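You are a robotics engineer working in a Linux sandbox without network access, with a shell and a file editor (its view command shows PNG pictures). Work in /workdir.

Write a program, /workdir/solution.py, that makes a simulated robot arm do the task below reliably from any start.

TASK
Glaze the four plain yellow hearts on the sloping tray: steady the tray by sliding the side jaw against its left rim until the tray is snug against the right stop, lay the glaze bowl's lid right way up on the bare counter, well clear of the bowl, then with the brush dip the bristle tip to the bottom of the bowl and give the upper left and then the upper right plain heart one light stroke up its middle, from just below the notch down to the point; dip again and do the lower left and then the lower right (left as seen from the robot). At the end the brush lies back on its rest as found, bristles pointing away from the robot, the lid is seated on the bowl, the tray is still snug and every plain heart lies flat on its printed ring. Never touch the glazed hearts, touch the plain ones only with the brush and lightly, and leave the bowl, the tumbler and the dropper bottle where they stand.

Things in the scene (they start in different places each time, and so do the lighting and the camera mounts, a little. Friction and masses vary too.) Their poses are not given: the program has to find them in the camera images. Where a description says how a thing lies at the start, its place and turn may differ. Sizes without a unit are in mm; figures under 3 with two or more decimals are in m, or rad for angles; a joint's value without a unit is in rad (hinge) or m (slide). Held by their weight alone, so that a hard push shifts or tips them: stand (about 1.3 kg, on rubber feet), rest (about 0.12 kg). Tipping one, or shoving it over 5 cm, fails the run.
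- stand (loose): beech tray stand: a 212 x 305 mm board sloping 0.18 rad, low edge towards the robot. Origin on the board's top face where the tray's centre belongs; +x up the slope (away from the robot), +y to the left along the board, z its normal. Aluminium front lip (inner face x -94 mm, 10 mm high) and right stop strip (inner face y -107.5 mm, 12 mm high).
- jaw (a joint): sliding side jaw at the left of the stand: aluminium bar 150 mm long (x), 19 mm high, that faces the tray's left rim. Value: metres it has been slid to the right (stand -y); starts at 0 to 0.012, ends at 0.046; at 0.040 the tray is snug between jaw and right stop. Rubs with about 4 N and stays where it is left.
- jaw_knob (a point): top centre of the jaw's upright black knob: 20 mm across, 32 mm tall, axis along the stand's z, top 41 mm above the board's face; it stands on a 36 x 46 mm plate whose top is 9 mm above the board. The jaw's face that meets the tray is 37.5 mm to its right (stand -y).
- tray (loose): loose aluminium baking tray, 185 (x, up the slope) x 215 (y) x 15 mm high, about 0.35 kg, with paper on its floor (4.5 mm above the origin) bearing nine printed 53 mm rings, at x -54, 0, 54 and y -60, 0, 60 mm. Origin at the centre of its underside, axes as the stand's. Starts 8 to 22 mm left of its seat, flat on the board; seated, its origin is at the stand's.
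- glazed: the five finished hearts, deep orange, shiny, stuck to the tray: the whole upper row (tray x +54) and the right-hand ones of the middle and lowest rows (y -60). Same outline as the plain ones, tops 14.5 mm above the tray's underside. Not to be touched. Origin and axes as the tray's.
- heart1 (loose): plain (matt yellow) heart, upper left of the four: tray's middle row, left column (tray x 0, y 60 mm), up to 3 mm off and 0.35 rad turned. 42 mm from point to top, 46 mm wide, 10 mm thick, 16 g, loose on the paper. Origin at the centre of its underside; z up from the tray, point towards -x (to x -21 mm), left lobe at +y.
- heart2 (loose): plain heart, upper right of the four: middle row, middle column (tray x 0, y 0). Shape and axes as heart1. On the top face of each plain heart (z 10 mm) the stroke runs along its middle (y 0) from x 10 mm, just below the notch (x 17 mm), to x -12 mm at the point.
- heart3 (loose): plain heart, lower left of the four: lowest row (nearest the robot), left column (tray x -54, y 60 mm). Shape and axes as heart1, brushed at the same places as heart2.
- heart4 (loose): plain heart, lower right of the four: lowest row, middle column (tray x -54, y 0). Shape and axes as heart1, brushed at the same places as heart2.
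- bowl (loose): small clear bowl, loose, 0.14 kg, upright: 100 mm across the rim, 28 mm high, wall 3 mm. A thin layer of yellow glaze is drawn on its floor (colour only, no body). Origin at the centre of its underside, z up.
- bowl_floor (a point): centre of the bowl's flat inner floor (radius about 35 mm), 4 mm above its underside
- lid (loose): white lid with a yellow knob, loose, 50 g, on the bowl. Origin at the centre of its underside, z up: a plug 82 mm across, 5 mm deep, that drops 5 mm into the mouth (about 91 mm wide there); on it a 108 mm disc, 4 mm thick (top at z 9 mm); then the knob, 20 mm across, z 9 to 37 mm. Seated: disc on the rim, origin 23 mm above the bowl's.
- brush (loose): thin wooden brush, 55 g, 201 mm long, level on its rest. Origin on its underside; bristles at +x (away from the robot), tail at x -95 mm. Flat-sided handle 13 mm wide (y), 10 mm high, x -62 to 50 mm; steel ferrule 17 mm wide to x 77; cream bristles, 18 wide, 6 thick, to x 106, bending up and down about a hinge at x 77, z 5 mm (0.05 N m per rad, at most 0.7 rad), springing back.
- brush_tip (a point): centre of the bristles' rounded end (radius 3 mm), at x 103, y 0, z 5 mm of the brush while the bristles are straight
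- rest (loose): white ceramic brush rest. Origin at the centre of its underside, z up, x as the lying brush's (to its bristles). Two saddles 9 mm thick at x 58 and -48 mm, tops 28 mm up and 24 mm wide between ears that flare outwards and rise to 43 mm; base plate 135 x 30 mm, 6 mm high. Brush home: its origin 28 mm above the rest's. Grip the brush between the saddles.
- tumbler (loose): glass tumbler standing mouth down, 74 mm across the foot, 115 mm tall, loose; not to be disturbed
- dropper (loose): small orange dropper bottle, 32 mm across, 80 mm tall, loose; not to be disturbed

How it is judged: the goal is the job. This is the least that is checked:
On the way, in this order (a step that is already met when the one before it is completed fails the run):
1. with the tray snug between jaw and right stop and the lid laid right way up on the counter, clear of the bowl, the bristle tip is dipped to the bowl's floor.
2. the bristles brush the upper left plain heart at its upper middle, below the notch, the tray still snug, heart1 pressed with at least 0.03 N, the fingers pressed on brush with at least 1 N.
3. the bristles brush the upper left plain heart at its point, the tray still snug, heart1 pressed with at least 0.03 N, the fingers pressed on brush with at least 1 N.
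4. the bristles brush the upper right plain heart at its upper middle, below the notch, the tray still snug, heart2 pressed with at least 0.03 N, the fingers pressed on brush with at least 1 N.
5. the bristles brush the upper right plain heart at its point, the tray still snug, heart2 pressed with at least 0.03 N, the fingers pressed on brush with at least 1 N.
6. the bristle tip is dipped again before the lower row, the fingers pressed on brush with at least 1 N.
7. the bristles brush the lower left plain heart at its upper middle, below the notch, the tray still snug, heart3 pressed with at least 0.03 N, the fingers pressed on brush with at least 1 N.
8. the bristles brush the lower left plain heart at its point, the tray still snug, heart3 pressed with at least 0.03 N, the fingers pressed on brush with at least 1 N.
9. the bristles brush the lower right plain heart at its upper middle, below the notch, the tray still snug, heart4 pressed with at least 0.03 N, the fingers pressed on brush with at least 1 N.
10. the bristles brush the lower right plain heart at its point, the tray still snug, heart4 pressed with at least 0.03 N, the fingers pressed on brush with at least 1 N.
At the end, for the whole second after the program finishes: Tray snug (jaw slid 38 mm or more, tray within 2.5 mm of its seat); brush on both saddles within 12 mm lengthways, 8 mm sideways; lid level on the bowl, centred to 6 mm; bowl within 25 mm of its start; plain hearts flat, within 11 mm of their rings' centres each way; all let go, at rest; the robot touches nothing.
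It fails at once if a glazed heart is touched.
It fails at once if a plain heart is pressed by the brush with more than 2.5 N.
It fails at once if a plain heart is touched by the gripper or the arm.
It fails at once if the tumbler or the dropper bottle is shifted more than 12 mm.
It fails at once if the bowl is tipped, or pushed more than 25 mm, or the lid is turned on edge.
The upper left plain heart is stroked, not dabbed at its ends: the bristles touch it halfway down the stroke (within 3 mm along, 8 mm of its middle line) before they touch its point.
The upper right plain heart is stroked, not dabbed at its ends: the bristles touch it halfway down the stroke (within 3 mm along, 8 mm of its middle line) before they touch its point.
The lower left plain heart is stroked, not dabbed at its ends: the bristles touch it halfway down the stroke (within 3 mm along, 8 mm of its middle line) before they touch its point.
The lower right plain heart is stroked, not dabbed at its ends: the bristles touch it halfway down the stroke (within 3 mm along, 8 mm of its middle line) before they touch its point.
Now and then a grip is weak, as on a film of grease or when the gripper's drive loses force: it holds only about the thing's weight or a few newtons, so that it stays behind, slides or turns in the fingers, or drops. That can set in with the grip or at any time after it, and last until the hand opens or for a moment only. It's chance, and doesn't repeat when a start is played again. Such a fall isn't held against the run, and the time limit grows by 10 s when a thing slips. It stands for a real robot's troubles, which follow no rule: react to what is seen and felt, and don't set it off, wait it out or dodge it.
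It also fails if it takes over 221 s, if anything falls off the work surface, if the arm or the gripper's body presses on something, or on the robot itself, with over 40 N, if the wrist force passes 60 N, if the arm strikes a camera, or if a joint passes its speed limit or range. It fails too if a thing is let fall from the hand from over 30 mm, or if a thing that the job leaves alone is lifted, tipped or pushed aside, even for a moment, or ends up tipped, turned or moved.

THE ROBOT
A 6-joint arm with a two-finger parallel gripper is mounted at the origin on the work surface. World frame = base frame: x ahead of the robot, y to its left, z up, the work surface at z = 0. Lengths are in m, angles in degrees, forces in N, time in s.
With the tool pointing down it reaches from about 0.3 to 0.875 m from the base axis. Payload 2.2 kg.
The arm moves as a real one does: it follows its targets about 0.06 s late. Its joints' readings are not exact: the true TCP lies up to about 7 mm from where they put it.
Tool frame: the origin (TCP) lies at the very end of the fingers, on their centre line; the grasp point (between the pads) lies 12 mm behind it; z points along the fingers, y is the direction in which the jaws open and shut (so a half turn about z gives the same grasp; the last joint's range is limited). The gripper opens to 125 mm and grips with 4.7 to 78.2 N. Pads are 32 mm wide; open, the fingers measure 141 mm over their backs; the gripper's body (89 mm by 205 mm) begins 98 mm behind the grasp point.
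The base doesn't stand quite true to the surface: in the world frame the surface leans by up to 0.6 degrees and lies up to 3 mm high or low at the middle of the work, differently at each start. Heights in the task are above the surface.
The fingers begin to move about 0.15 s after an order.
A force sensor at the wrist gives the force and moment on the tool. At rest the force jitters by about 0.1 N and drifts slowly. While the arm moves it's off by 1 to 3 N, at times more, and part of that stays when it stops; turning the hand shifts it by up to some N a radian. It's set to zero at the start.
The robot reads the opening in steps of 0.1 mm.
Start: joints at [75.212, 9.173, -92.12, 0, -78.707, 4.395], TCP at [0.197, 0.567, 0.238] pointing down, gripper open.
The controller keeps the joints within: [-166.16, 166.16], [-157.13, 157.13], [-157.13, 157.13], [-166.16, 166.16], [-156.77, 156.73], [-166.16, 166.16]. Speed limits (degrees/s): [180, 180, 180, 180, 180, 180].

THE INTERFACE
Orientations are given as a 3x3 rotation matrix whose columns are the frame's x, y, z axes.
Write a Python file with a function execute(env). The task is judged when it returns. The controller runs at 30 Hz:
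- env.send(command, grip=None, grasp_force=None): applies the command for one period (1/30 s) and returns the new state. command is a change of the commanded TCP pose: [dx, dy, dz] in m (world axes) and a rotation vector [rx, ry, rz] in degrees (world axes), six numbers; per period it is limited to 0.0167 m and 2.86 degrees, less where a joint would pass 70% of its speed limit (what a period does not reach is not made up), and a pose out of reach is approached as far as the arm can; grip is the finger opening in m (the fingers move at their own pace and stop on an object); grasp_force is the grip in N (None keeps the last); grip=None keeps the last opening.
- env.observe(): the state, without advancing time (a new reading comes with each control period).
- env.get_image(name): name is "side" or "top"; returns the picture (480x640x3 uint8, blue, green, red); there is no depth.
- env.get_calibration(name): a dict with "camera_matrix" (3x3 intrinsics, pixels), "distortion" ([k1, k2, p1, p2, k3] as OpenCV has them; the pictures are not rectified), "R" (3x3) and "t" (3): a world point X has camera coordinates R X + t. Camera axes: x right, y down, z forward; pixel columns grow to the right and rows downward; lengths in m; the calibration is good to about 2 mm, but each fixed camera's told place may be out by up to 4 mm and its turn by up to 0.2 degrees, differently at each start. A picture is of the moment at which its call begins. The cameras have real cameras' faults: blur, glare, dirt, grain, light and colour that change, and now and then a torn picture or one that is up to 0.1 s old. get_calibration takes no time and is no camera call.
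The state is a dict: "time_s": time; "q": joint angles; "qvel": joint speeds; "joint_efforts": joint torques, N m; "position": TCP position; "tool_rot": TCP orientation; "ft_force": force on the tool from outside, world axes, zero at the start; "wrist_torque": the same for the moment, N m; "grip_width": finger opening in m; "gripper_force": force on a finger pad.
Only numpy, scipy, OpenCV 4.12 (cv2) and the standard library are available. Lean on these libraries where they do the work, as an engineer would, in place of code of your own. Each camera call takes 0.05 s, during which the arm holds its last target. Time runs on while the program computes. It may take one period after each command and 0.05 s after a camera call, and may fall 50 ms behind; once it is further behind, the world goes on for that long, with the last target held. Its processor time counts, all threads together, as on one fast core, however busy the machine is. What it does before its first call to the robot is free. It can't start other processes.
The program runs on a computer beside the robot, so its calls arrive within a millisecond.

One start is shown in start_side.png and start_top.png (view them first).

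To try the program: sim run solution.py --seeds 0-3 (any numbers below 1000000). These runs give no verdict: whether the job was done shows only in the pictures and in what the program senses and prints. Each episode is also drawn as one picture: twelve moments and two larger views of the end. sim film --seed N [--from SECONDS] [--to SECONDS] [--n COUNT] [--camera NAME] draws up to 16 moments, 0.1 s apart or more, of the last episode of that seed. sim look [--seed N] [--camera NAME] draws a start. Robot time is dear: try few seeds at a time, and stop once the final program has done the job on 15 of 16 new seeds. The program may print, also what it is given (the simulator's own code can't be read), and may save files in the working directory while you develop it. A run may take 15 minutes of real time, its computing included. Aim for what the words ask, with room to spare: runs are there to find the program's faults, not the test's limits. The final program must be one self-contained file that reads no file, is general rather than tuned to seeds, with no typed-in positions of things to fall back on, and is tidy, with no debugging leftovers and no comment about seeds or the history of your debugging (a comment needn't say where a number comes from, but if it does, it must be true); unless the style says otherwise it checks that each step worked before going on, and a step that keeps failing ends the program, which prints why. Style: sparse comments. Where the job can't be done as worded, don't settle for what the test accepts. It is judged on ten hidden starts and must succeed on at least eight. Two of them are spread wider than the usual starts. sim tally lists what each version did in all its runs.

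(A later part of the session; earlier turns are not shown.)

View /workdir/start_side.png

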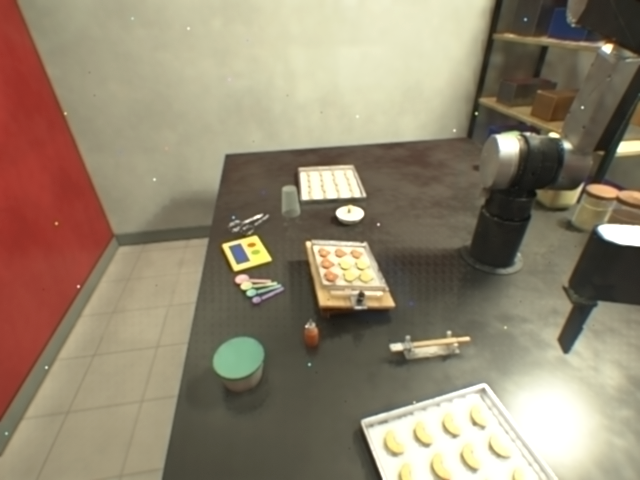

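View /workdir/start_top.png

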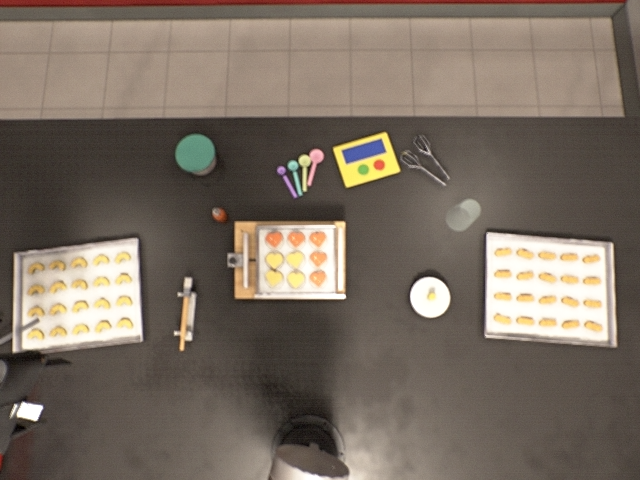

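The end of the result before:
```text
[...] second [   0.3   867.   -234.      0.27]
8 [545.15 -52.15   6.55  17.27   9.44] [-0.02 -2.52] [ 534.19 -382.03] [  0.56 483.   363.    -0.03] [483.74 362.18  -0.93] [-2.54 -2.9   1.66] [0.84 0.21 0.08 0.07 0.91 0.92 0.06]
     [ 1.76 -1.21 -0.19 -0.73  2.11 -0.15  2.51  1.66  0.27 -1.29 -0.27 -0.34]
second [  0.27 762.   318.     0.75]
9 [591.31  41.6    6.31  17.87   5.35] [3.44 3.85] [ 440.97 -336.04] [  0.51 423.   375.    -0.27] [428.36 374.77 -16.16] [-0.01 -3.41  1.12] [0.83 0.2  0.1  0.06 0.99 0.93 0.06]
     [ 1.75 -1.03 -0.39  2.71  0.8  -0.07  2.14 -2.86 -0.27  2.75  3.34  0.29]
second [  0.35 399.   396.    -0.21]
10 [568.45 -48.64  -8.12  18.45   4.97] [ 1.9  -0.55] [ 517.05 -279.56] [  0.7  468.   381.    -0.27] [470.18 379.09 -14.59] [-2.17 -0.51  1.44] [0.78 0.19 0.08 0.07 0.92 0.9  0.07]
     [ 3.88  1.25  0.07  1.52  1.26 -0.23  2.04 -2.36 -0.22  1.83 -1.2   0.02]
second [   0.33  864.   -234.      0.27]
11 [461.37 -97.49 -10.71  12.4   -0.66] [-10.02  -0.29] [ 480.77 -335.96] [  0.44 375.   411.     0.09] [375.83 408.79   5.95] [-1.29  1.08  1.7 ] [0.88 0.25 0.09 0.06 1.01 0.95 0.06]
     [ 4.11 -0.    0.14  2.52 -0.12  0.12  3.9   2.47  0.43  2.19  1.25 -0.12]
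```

```bash
cd /workdir; cat > part3.py <<'E'


# ---------------------------------------------------------------- motion

def tool_down(frame):
    """The tool pose that points along a frame's -z and shares its x."""
    return frame @ np.diag([1.0, -1.0, -1.0, 1.0])


class Arm:
    """Cartesian moves in the camera's frame; offset is true position minus reading."""
    RATE = 30

    def __init__(self, env):
        self.env = env
        self.state = env.observe()
        self.offset = np.zeros(3)
        self.opening, self.force = 125.0, 20.0
        self.holding = None
        self.target = self.pose

    @property
    def pose(self):
        T = np.eye(4)
        T[:3, :3], T[:3, 3] = self.state["tool_rot"], 1000 * np.array(self.state["position"]) + self.offset
        return T

    @property
    def width(self):
        return 1000 * self.state["grip_width"]

    @property
    def wrench(self):
        return np.r_[self.state["ft_force"], self.state["wrist_torque"]]

    def correct(self, error):
        self.offset = self.offset + error
        self.target = shifted(self.target, error)

    def step(self, T):
        turn = Rotation.from_matrix(T[:3, :3] @ self.target[:3, :3].T).as_rotvec(degrees=True)
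        self.state = self.env.send(np.r_[(T[:3, 3] - self.target[:3, 3]) / 1000, turn],
                                   grip=self.opening / 1000, grasp_force=self.force)
        self.target = T

    def wait(self, seconds):
        """Hold still and return the mean wrench."""
        readings = []
        for _ in range(round(seconds * self.RATE)):
            self.step(self.target)
            readings.append(self.wrench)
        return np.mean(readings, 0)

    def move(self, goal, speed=300.0):
        start = self.target
        shift = goal[:3, 3] - start[:3, 3]
        turn = Rotation.from_matrix(goal[:3, :3] @ start[:3, :3].T).as_rotvec()
        length, angle = np.linalg.norm(shift), np.linalg.norm(turn)
        seconds = max(1.5 * length / speed, np.sqrt(6 * length / 1200), 1.5 * angle / 1.1, np.sqrt(6 * angle / 5))
        n = int(seconds * self.RATE) + 1
        readings = []
        for u in np.arange(1, n + 1) / n:
            u = u * u * (3 - 2 * u)
            T = shifted(start, u * shift)
            T[:3, :3] = Rotation.from_rotvec(u * turn).as_matrix() @ start[:3, :3]
            self.step(T)
            readings.append(self.wrench)
        return np.array(readings)

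    def reach(self, goal, speed=300.0):
        """Move through free space and take out what error remains."""
        self.move(goal, speed)
        for _ in range(4):
            self.wait(0.2)
            error = np.linalg.inv(goal) @ self.pose
            if np.linalg.norm(error[:3, 3]) < 0.8 and Rotation.from_matrix(error[:3, :3]).magnitude() < 0.006:
                return
            self.target = self.pose
            self.move(goal)
        if np.linalg.norm(error[:3, 3]) > 3:
            raise Failed(f"the arm cannot reach {goal[:3, 3].round()}")

    def travel(self, goal, height):
        """Rise to a safe height, cross over and come down to the goal."""
        if self.target[2, 3] < height - 5:
            self.move(shifted(self.target, UP * (height - self.target[2, 3])))
        if goal[2, 3] < height - 5:
            self.move(shifted(goal, UP * (height - goal[2, 3])))
        self.reach(goal)

    def probe(self, direction, distance, limit, speed=10.0):
        """Creep along a direction until resisted with the limit force; return that pose, or None."""
        zero = self.wait(0.2)
        start, recent = self.target, [0.0]
        for s in np.arange(0, distance, speed / self.RATE):
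            self.step(shifted(start, s * direction))
            recent.append((zero - self.wrench)[:3] @ direction)
            if min(recent[-2:]) > limit or recent[-1] > limit + 2:
                return self.pose
        return None

    def fingers(self, opening, force=20.0, wait=True):
        self.opening, self.force = opening, force
        if wait:
            self.wait(0.3)
            for _ in range(40):
                before = self.width
                self.wait(0.1)
                if abs(self.width - before) < 0.15:
                    break
E
cat > part4x.py <<'E'

def fingers_model(tool,w=13):
    return placed(tool,[("",prism(rect(-16,16,s*w/2,s*(w/2+8)),0,-110)) for s in(1,-1)]+[("",prism(rect(-45,45,-103,103),-110,-200))])

def execute(env):
    top,side=Camera(env,'top'),Camera(env,'side');arm=Arm(env)
    def look(tag,n=6):
        top.shoot(n);side.shoot(n);env.snap(tag,top,side,arm)
    look('start',8)
    s=find_stand(top);lid=find_lid(top,23)
    b=search_brush([top,side],28,np.arange(-.75,.76,.075),Plan.distance(s)>150)
    b,_=fit([top],resting_model,b[1:],(1,1,.01))
    S=stand_pose(*s[:3]);X,Y,Z=S[:3,:3].T
    print(s,lid,b)
    arm.fingers(0,40,wait=False)
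    ky=KNOB_Y-s[4]
    arm.travel(tool_down(S@pose(0,ky,62)),170)
    c=arm.probe(-Z,40,2.0);d=41-apply(np.linalg.inv(S),c[:3,3])[2];print('z',d,arm.width);arm.correct(d*Z)
    arm.move(tool_down(S@pose(0,ky,50)));arm.move(tool_down(S@pose(0,ky+36,50)));arm.move(tool_down(S@pose(0,ky+36,20)))
    c=arm.probe(-Y,36+45,11.0,12);d=KNOB_Y-40+18-apply(np.linalg.inv(S),c[:3,3])[1];print('y',d);arm.wait(.3);arm.correct(d*Y)
    arm.move(tool_down(S@pose(0,172,24)));arm.move(tool_down(S@pose(-42,172,24)));arm.move(tool_down(S@pose(-42,147,24)))
    c=arm.probe(X,32,2.0);d=-26-apply(np.linalg.inv(S),c[:3,3])[0];print('x',d);arm.correct(d*X)
    arm.move(tool_down(S@pose(-36,147,24)))
    print('offset',arm.offset)
    left=tool_down(pose(230,330,200,.5));right=tool_down(pose(230,-330,200,-.5))
    arm.travel(left,170);look('snug',8)
    s2=fit_stand(top,(*s[:3],0,40));print(s2)
    tray=stand_pose(*s2[:3])@pose(0,s2[3]);H=fit_hearts(top,tray,[(x,y,0) for x,y in PLAIN]);print(np.array(H),align_side(side,tray,H))
    def centre(size,force):
        zero=arm.wait(.3);ax=arm.target[:3,0]
        while arm.opening>size-2:
            arm.opening-=.5;m=(arm.wait(1/30)-zero)[3:]@ax
            if abs(m)>.07:
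                print('touch',arm.width,m);d=np.sign(m)*(arm.width-size)/2*-arm.target[:3,1]
                arm.opening=arm.width;arm.move(shifted(arm.target,d));break
        arm.fingers(0,force);print('width',arm.width,arm.state['gripper_force'])
    yaw=np.arctan2(lid[1],lid[0])
    arm.move(tool_down(pose(380,0,170)))
    arm.travel(tool_down(pose(*lid,60+15,yaw)),150)
    c=arm.probe(-UP,30,2.0);d=60-c[2,3];print('lid z',d);arm.correct(d*UP)
    arm.move(tool_down(pose(*lid,68,yaw)));arm.fingers(46);arm.move(tool_down(pose(*lid,23+14,yaw)));centre(20,25)
    g=arm.target;arm.move(shifted(g,UP*35),100)
    spot=shifted(g,(-165,10,35));arm.move(spot,200);arm.move(shifted(spot,UP*-50))
    c=arm.probe(-UP,20,2.0);print('down',c[2,3]);arm.move(shifted(c,UP*.3));g2=arm.target;arm.fingers(46)
    arm.move(shifted(g2,UP*130));arm.move(tool_down(pose(380,0,170)));arm.move(left);look('open',8);print(find_lid(top,0),g2[:3,3])
    arm.correct(-d*UP)
    home=pose(*b[:2],28,b[2]);grasp=tool_down(pose(5,0,5,0,-.44)@pose(0,0,-12));hold=np.linalg.inv(grasp)
    arm.travel(shifted(home@grasp,UP*40),150);arm.fingers(40);arm.move(home@grasp,80);centre(13,40)
    g3=arm.target;arm.move(shifted(g3,UP*40),100);arm.wait(.3);look('lifted')
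    def tip(T): return T@pose(*-np.array(TIP))@np.linalg.inv(hold)
    arm.travel(tip(pose(440,200,100)),130);look('level')
    arm.reach(tip(pose(440,-100,100,0,.52)));look('pitched')
    def dip():
        D=pose(*lid,7,yaw*.5,.8)
        arm.travel(tip(shifted(D,UP*45)),150);look('bowl')
        arm.move(tip(shifted(D,UP*6)));arm.wait(.4);arm.probe(-UP,14,2.0,6);arm.wait(.4);look('dip');arm.move(tip(shifted(D,UP*45)))
    dip()
    for i,(x,y,a) in enumerate(H):
        P=lambda u,h:tip(tray@pose(x,y,14.5,a)@pose(u,0,3+h,0,.7))
        arm.travel(P(9,25),150);look('hover%d'%i)
        arm.move(P(9,6));arm.wait(.4);arm.probe(-tray[:3,2],10,1.2,6);arm.wait(.4);look('on%d'%i,3)
        arm.move(P(-18,-4),25);arm.wait(.4);arm.move(P(-18,25));arm.wait(.3)
    arm.travel(shifted(g3,UP*30),150);look('back');arm.move(shifted(g3,UP*6));c=arm.probe(-UP,12,1.5);print('rest',(c-g3)[:3,3]);arm.fingers(40)
    arm.correct(d*UP)
    arm.move(shifted(arm.target,UP*130));arm.move(tool_down(pose(380,0,170)));arm.travel(shifted(g2,UP*40),150);arm.move(g2,80);arm.fingers(0,25)
    arm.move(shifted(g2,UP*58));arm.reach(shifted(g,UP*35));arm.move(shifted(g,UP*9));c=arm.probe(-UP,15,2.0);print('seat',(c-g)[:3,3]);arm.fingers(46)
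    arm.move(shifted(g,UP*130));arm.move(tool_down(pose(380,0,170)));arm.move(left);look('end',8)
    print(np.array(fit_hearts(top,tray,H))-H,find_lid(top,23)-lid,fit([top],resting_model,b,(1,1,.01))[0]-b)
E
cat > dev.py <<'E'

import pickle as _pk, time as _tm, traceback as _tb
np.set_printoptions(precision=2,suppress=True,linewidth=200)
_execute=execute
class _Rec:
    def __init__(s,env): s.e=env;s.L=[];s.S=[]
    def __getattr__(s,k): return getattr(s.e,k)
    def send(s,*a,**k):
        r=s.e.send(*a,**k);s.L.append(r);return r
    def snap(s,tag,top,side,arm,**k):
        s.S.append(dict(tag=tag,t=arm.state['time_s'],top=top.image.astype(np.uint8),side=side.image.astype(np.uint8),pose=arm.pose,side_t=side.t.copy(),**k))
def execute(env):
    r=_Rec(env)
    try: _execute(r)
    except Exception: print(_tb.format_exc())
    finally:
        f='/workdir/data/r_%d.pkl'%(_tm.time()*1000);print(f)
        _pk.dump(dict(L=r.L,S=r.S,top_cal=env.get_calibration('top'),side_cal=env.get_calibration('side')),open(f,'wb'))
E
cat > ren.py <<'E'
import re,sys,os
t=open(sys.argv[1]).read()
for blk in re.split(r'(?m)^(?=seed \d+:)',t):
    a=re.match(r'seed (\d+):',blk);m=re.search(r'/workdir/data/r_\d+\.pkl',blk)
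    if a and m: os.rename(m[0],f'/workdir/data/run{a[1]}.pkl')
E
cat part1.py part2.py part3.py part4x.py dev.py > x.py; time sim run x.py --seeds 2-3 | tee log; python3 ren.py log
```

```text
seed 2: ran (18.2 s, 1.63 s of it while the program computed)
  peaks (forces smoothed over 0.04 s; joint_speed as a share of its limit): {'wrist_N': 7.09, 'joint_speed': 0.18}
  printed:
    [582.75 -81.16  -0.16   8.07   8.66] [ 449.02 -324.68] [424.79 260.6    0.02]
    z -4.426879612295792 0.416
    Traceback (most recent call last):
      File "/workdir/x.py", line 541, in execute
        try: _execute(r)
             ~~~~~~~~^^^
      File "/workdir/x.py", line 479, in execute
        c=arm.probe(-Y,36+45,11.0,12);d=KNOB_Y-40+18-apply(np.linalg.inv(S),c[:3,3])[1];print('y',d);arm.wait(.3);arm.correct(d*Y)
                                                                            ~^^^^^^
    TypeError: 'NoneType' object is not subscriptable
    
    /workdir/data/r_1799215459607.pkl
seed 3: ran (18.5 s, 1.97 s of it while the program computed)
  peaks (forces smoothed over 0.04 s; joint_speed as a share of its limit): {'wrist_N': 7.66, 'joint_speed': 0.17}
  printed:
    [559.49 -16.73   0.04  13.47   5.09] [ 458.79 -355.5 ] [449.1  406.33  -0.13]
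    z -1.1166535623890042 0.416
    Traceback (most recent call last):
      File "/workdir/x.py", line 541, in execute
        try: _execute(r)
             ~~~~~~~~^^^
      File "/workdir/x.py", line 479, in execute
        c=arm.probe(-Y,36+45,11.0,12);d=KNOB_Y-40+18-apply(np.linalg.inv(S),c[:3,3])[1];print('y',d);arm.wait(.3);arm.correct(d*Y)
                                                                            ~^^^^^^
    TypeError: 'NoneType' object is not subscriptable
    
    /workdir/data/r_1799215460051.pkl
seed 2 drawn, picture: /workdir/pics/film_17_2.png
seed 3 drawn, picture: /workdir/pics/film_17_3.png
2 run

real	0m21.459s
user	0m0.036s
sys	0m0.009s
```

```bash
cd /workdir; cat > pl.py <<'E'
import pickle,sys,numpy as np
from plot import plot
rows=[]
t0,t1=float(sys.argv[1]),float(sys.argv[2])
for n in sys.argv[3:]:
    d=pickle.load(open(f'data/run{n}.pkl','rb'));L=d['L'];T=np.array([s['time_s'] for s in L]);t=np.arange(t0,t1,1/30);k=np.clip(np.searchsorted(T,t),0,len(T)-1)
    g=lambda q:np.array([L[i][q] for i in k]);p=g('position')*1e3
    rows+=[('pos',p-np.median(p,0)),('F',g('ft_force')),('T',g('wrist_torque')-np.median(g('wrist_torque'),0)),('w,f',np.c_[np.minimum(g('grip_width')*1e3,50),g('gripper_force')])]
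    print([(s['tag'],round(s['t'],1)) for s in d['S']])
plot('pics/a.png',t,rows)
E
python3 pl.py 6 17.5 2 3
```

View /workdir/pics/a.png

View /workdir/pics/film_17_3.png

```text
[('start', 0.0)]
[('start', 0.0)]
```

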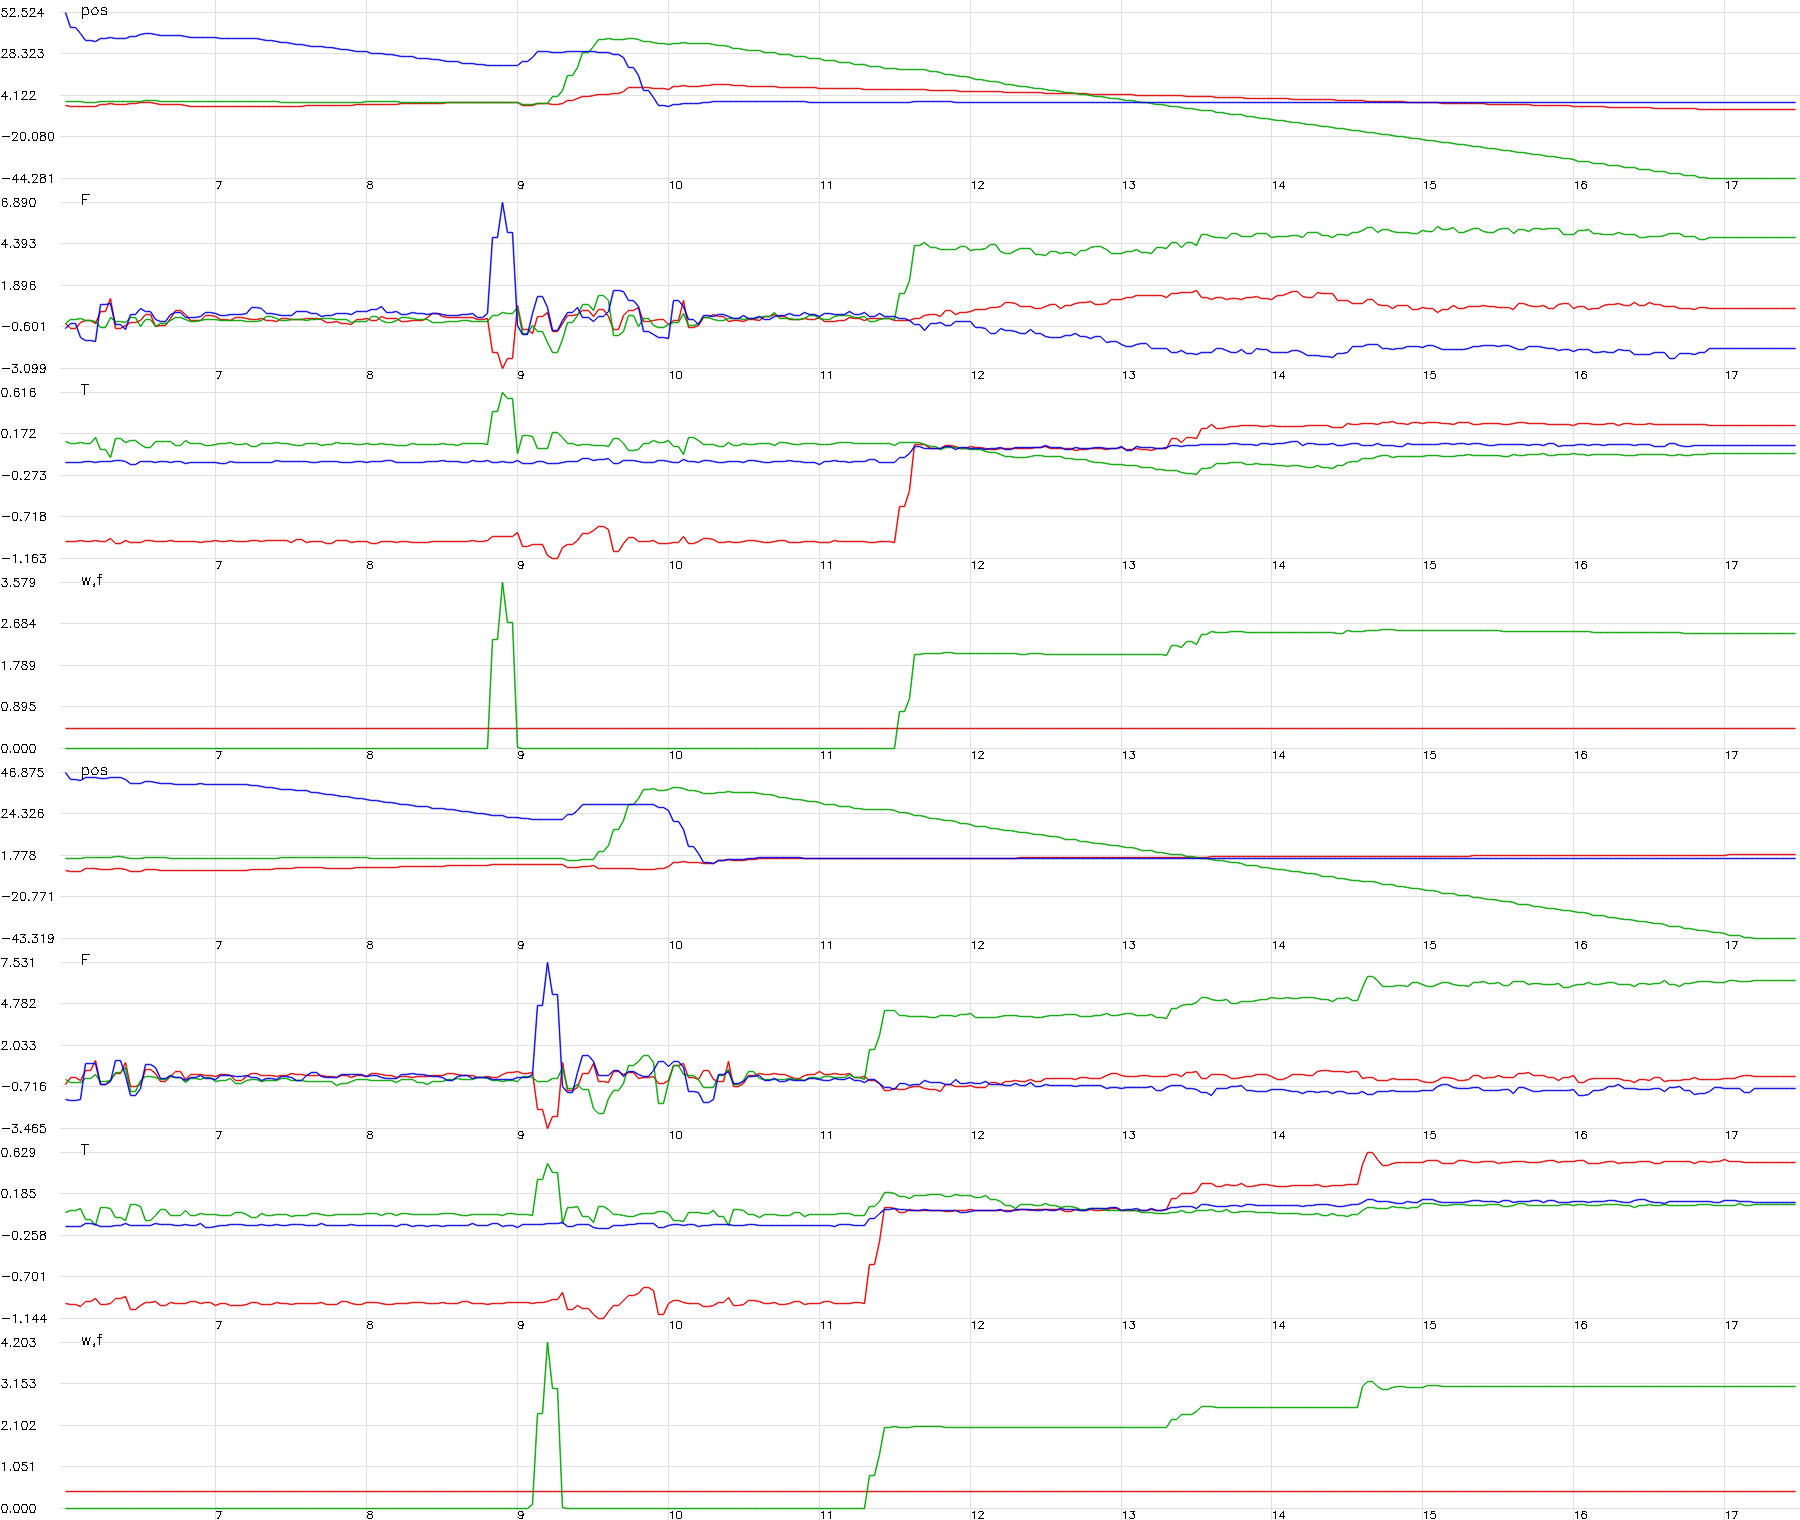

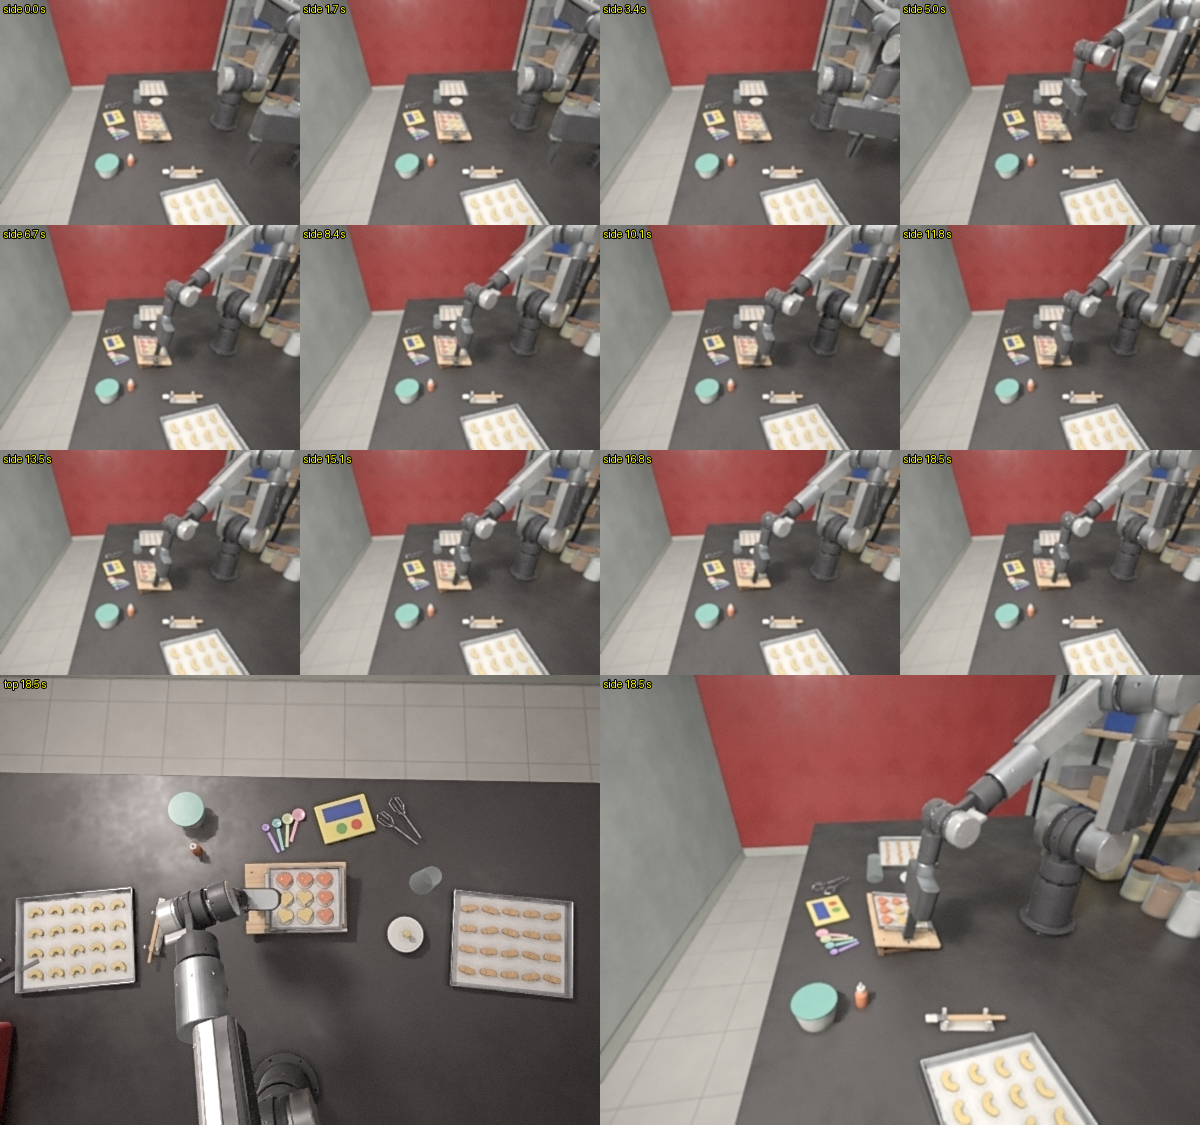

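```bash
cd /workdir; python3 - <<'E'
s=open('part4x.py').read()
a=s.index("    arm.move(tool_down(S@pose(0,ky,50)))");b=s.index("    arm.move(tool_down(S@pose(0,172,24)))")
s=s[:a]+'''    arm.move(tool_down(S@pose(0,ky,50)));arm.move(tool_down(S@pose(0,ky+36,50)));arm.move(tool_down(S@pose(0,ky+36,14)))
    arm.wait(.1);zero=arm.wait(.25)
    c=arm.probe(-Y,36,1.5);print('y0',ky+18-apply(np.linalg.inv(S),c[:3,3])[1])
    arm.probe(-Z,10,2.0)
    fw=np.cross(Y,UP)
    def bear(adv):
        F=(arm.wrench-zero)[:3]
        arm.step(shifted(arm.target,UP*np.clip(.025*(F[2]-22),-.3,.3)+fw*.025*(F@fw)-Y*adv));return F@Y
    for _ in range(24): bear(0)
    for _ in range(int((46-s[4])*3)):
        if bear(1/3)>8.2:break
    c=arm.pose;d=KNOB_Y-40+18-apply(np.linalg.inv(S),c[:3,3])[1];print('y',d);arm.correct(d*Y)
    arm.move(shifted(arm.target,Y*.7));arm.move(shifted(arm.target,Z*6+Y*1))
'''+s[b:]
open('part4x.py','w').write(s)
E
cat part1.py part2.py part3.py part4x.py dev.py > x.py; time sim run x.py --seeds 2-3 | tee log; python3 ren.py log; python3 pl.py 8 24 2 3
```

View /workdir/pics/a.png

```text
seed 2: ran (123.46 s, 2.83 s of it while the program computed)
  peaks (forces smoothed over 0.04 s; joint_speed as a share of its limit): {'wrist_N': 23.51, 'joint_speed': 0.52}
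  printed:
    [582.75 -81.16  -0.16   8.07   8.66] [ 449.02 -324.68] [424.79 260.6    0.02]
    z -4.426966384996817 0.416
    y0 -2.1994701618636725
    y -1.0183535597284958
    x 15.689847379984485
    offset [15.84 -3.66 -1.55]
    [579.21 -84.18  -0.15  -1.81  40.86]
    [[ -1.45  61.21  -0.06]
     [ -1.26   0.78   0.31]
     [-55.55  60.57  -0.12]
     [-57.03   2.93  -0.13]] (np.float64(0.5601887449822565), np.float64(2.630459916567637))
    lid z 8.085976656168725
    touch 21.735999999999997 0.09853346919335035
    width 19.448 24.991613924503326
    down 14.24040556411764
    [ 282.87 -318.44] [ 285.2  -314.33   14.54]
    touch 21.215999999999998 -0.08665919228782823
    width 12.792 39.99499976634979
    rest [0.98 0.42 0.38]
    seat [-0.   -0.38 -1.05]
    [[ 0.31  0.01 -0.01]
     [ 0.    0.    0.  ]
     [-7.78 -1.88  0.05]
     [ 0.02 -0.    0.  ]] [-1.03 -5.05] [ 1.43  2.98 -0.01]
    /workdir/data/r_1799215695311.pkl
seed 3: ran (123.4 s, 2.27 s of it while the program computed)
  peaks (forces smoothed over 0.04 s; joint_speed as a share of its limit): {'wrist_N': 23.75, 'joint_speed': 0.51}
  printed:
    [559.49 -16.73   0.04  13.47   5.09] [ 458.79 -355.5 ] [449.1  406.33  -0.13]
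    z -1.1325626883503617 0.416
    y0 -8.479026516466632
    y -4.839988348767633
    x 10.188445931362708
    offset [10.39 -4.48  0.71]
    [557.16 -19.6    0.05  -1.24  41.24]
    [[ -5.87  59.3   -0.06]
     [ -2.58   0.9   -0.05]
     [-55.95  61.82  -0.4 ]
     [-54.17  -0.13   0.13]] (np.float64(3.672540143347684), np.float64(0.01525995616365824))
    lid z 7.498036951949416
    touch 22.671999999999997 0.09250804660566157
    width 19.448 24.98742163181305
    down 13.105115404551047
    [ 291.74 -348.46] [ 295.5  -344.74   13.41]
    width 12.687999999999999 39.994720816612244
    rest [0.28 0.25 4.7 ]
    seat [ 0.3  -1.16  0.18]
    [[ 0.    0.    0.  ]
     [ 0.    0.    0.  ]
     [-0.19 -0.12 -0.  ]
     [-0.59 -0.01  0.08]] [-2.94 -4.7 ] [-0.34  2.95 -0.01]
    /workdir/data/r_1799215687798.pkl
seed 2 drawn, picture: /workdir/pics/film_19_2.png
seed 3 drawn, picture: /workdir/pics/film_19_3.png
2 run
[('start', 0.0), ('snug', 22.9), ('open', 43.8), ('lifted', 51.1), ('level', 54.3), ('pitched', 56.6), ('bowl', 59.5), ('dip', 63.9), ('hover0', 68.5), ('on0', 72.1), ('hover1', 77.0), ('on1', 80.7), ('hover2', 85.4), ('on2', 89.0), ('hover3', 93.7), ('on3', 97.2), ('back', 103.2), ('end', 121.0)]
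[('start', 0.0), ('snug', 22.1), ('open', 43.4), ('lifted', 51.1), ('level', 55.1), ('pitched', 57.7), ('bowl', 60.4), ('dip', 64.1), ('hover0', 68.2), ('on0', 71.4), ('hover1', 76.0), ('on1', 79.3), ('hover2', 84.0), ('on2', 87.3), ('hover3', 92.2), ('on3', 95.6), ('back', 102.8), ('end', 121.0)]

real	3m3.630s
user	0m0.038s
sys	0m0.004s
```

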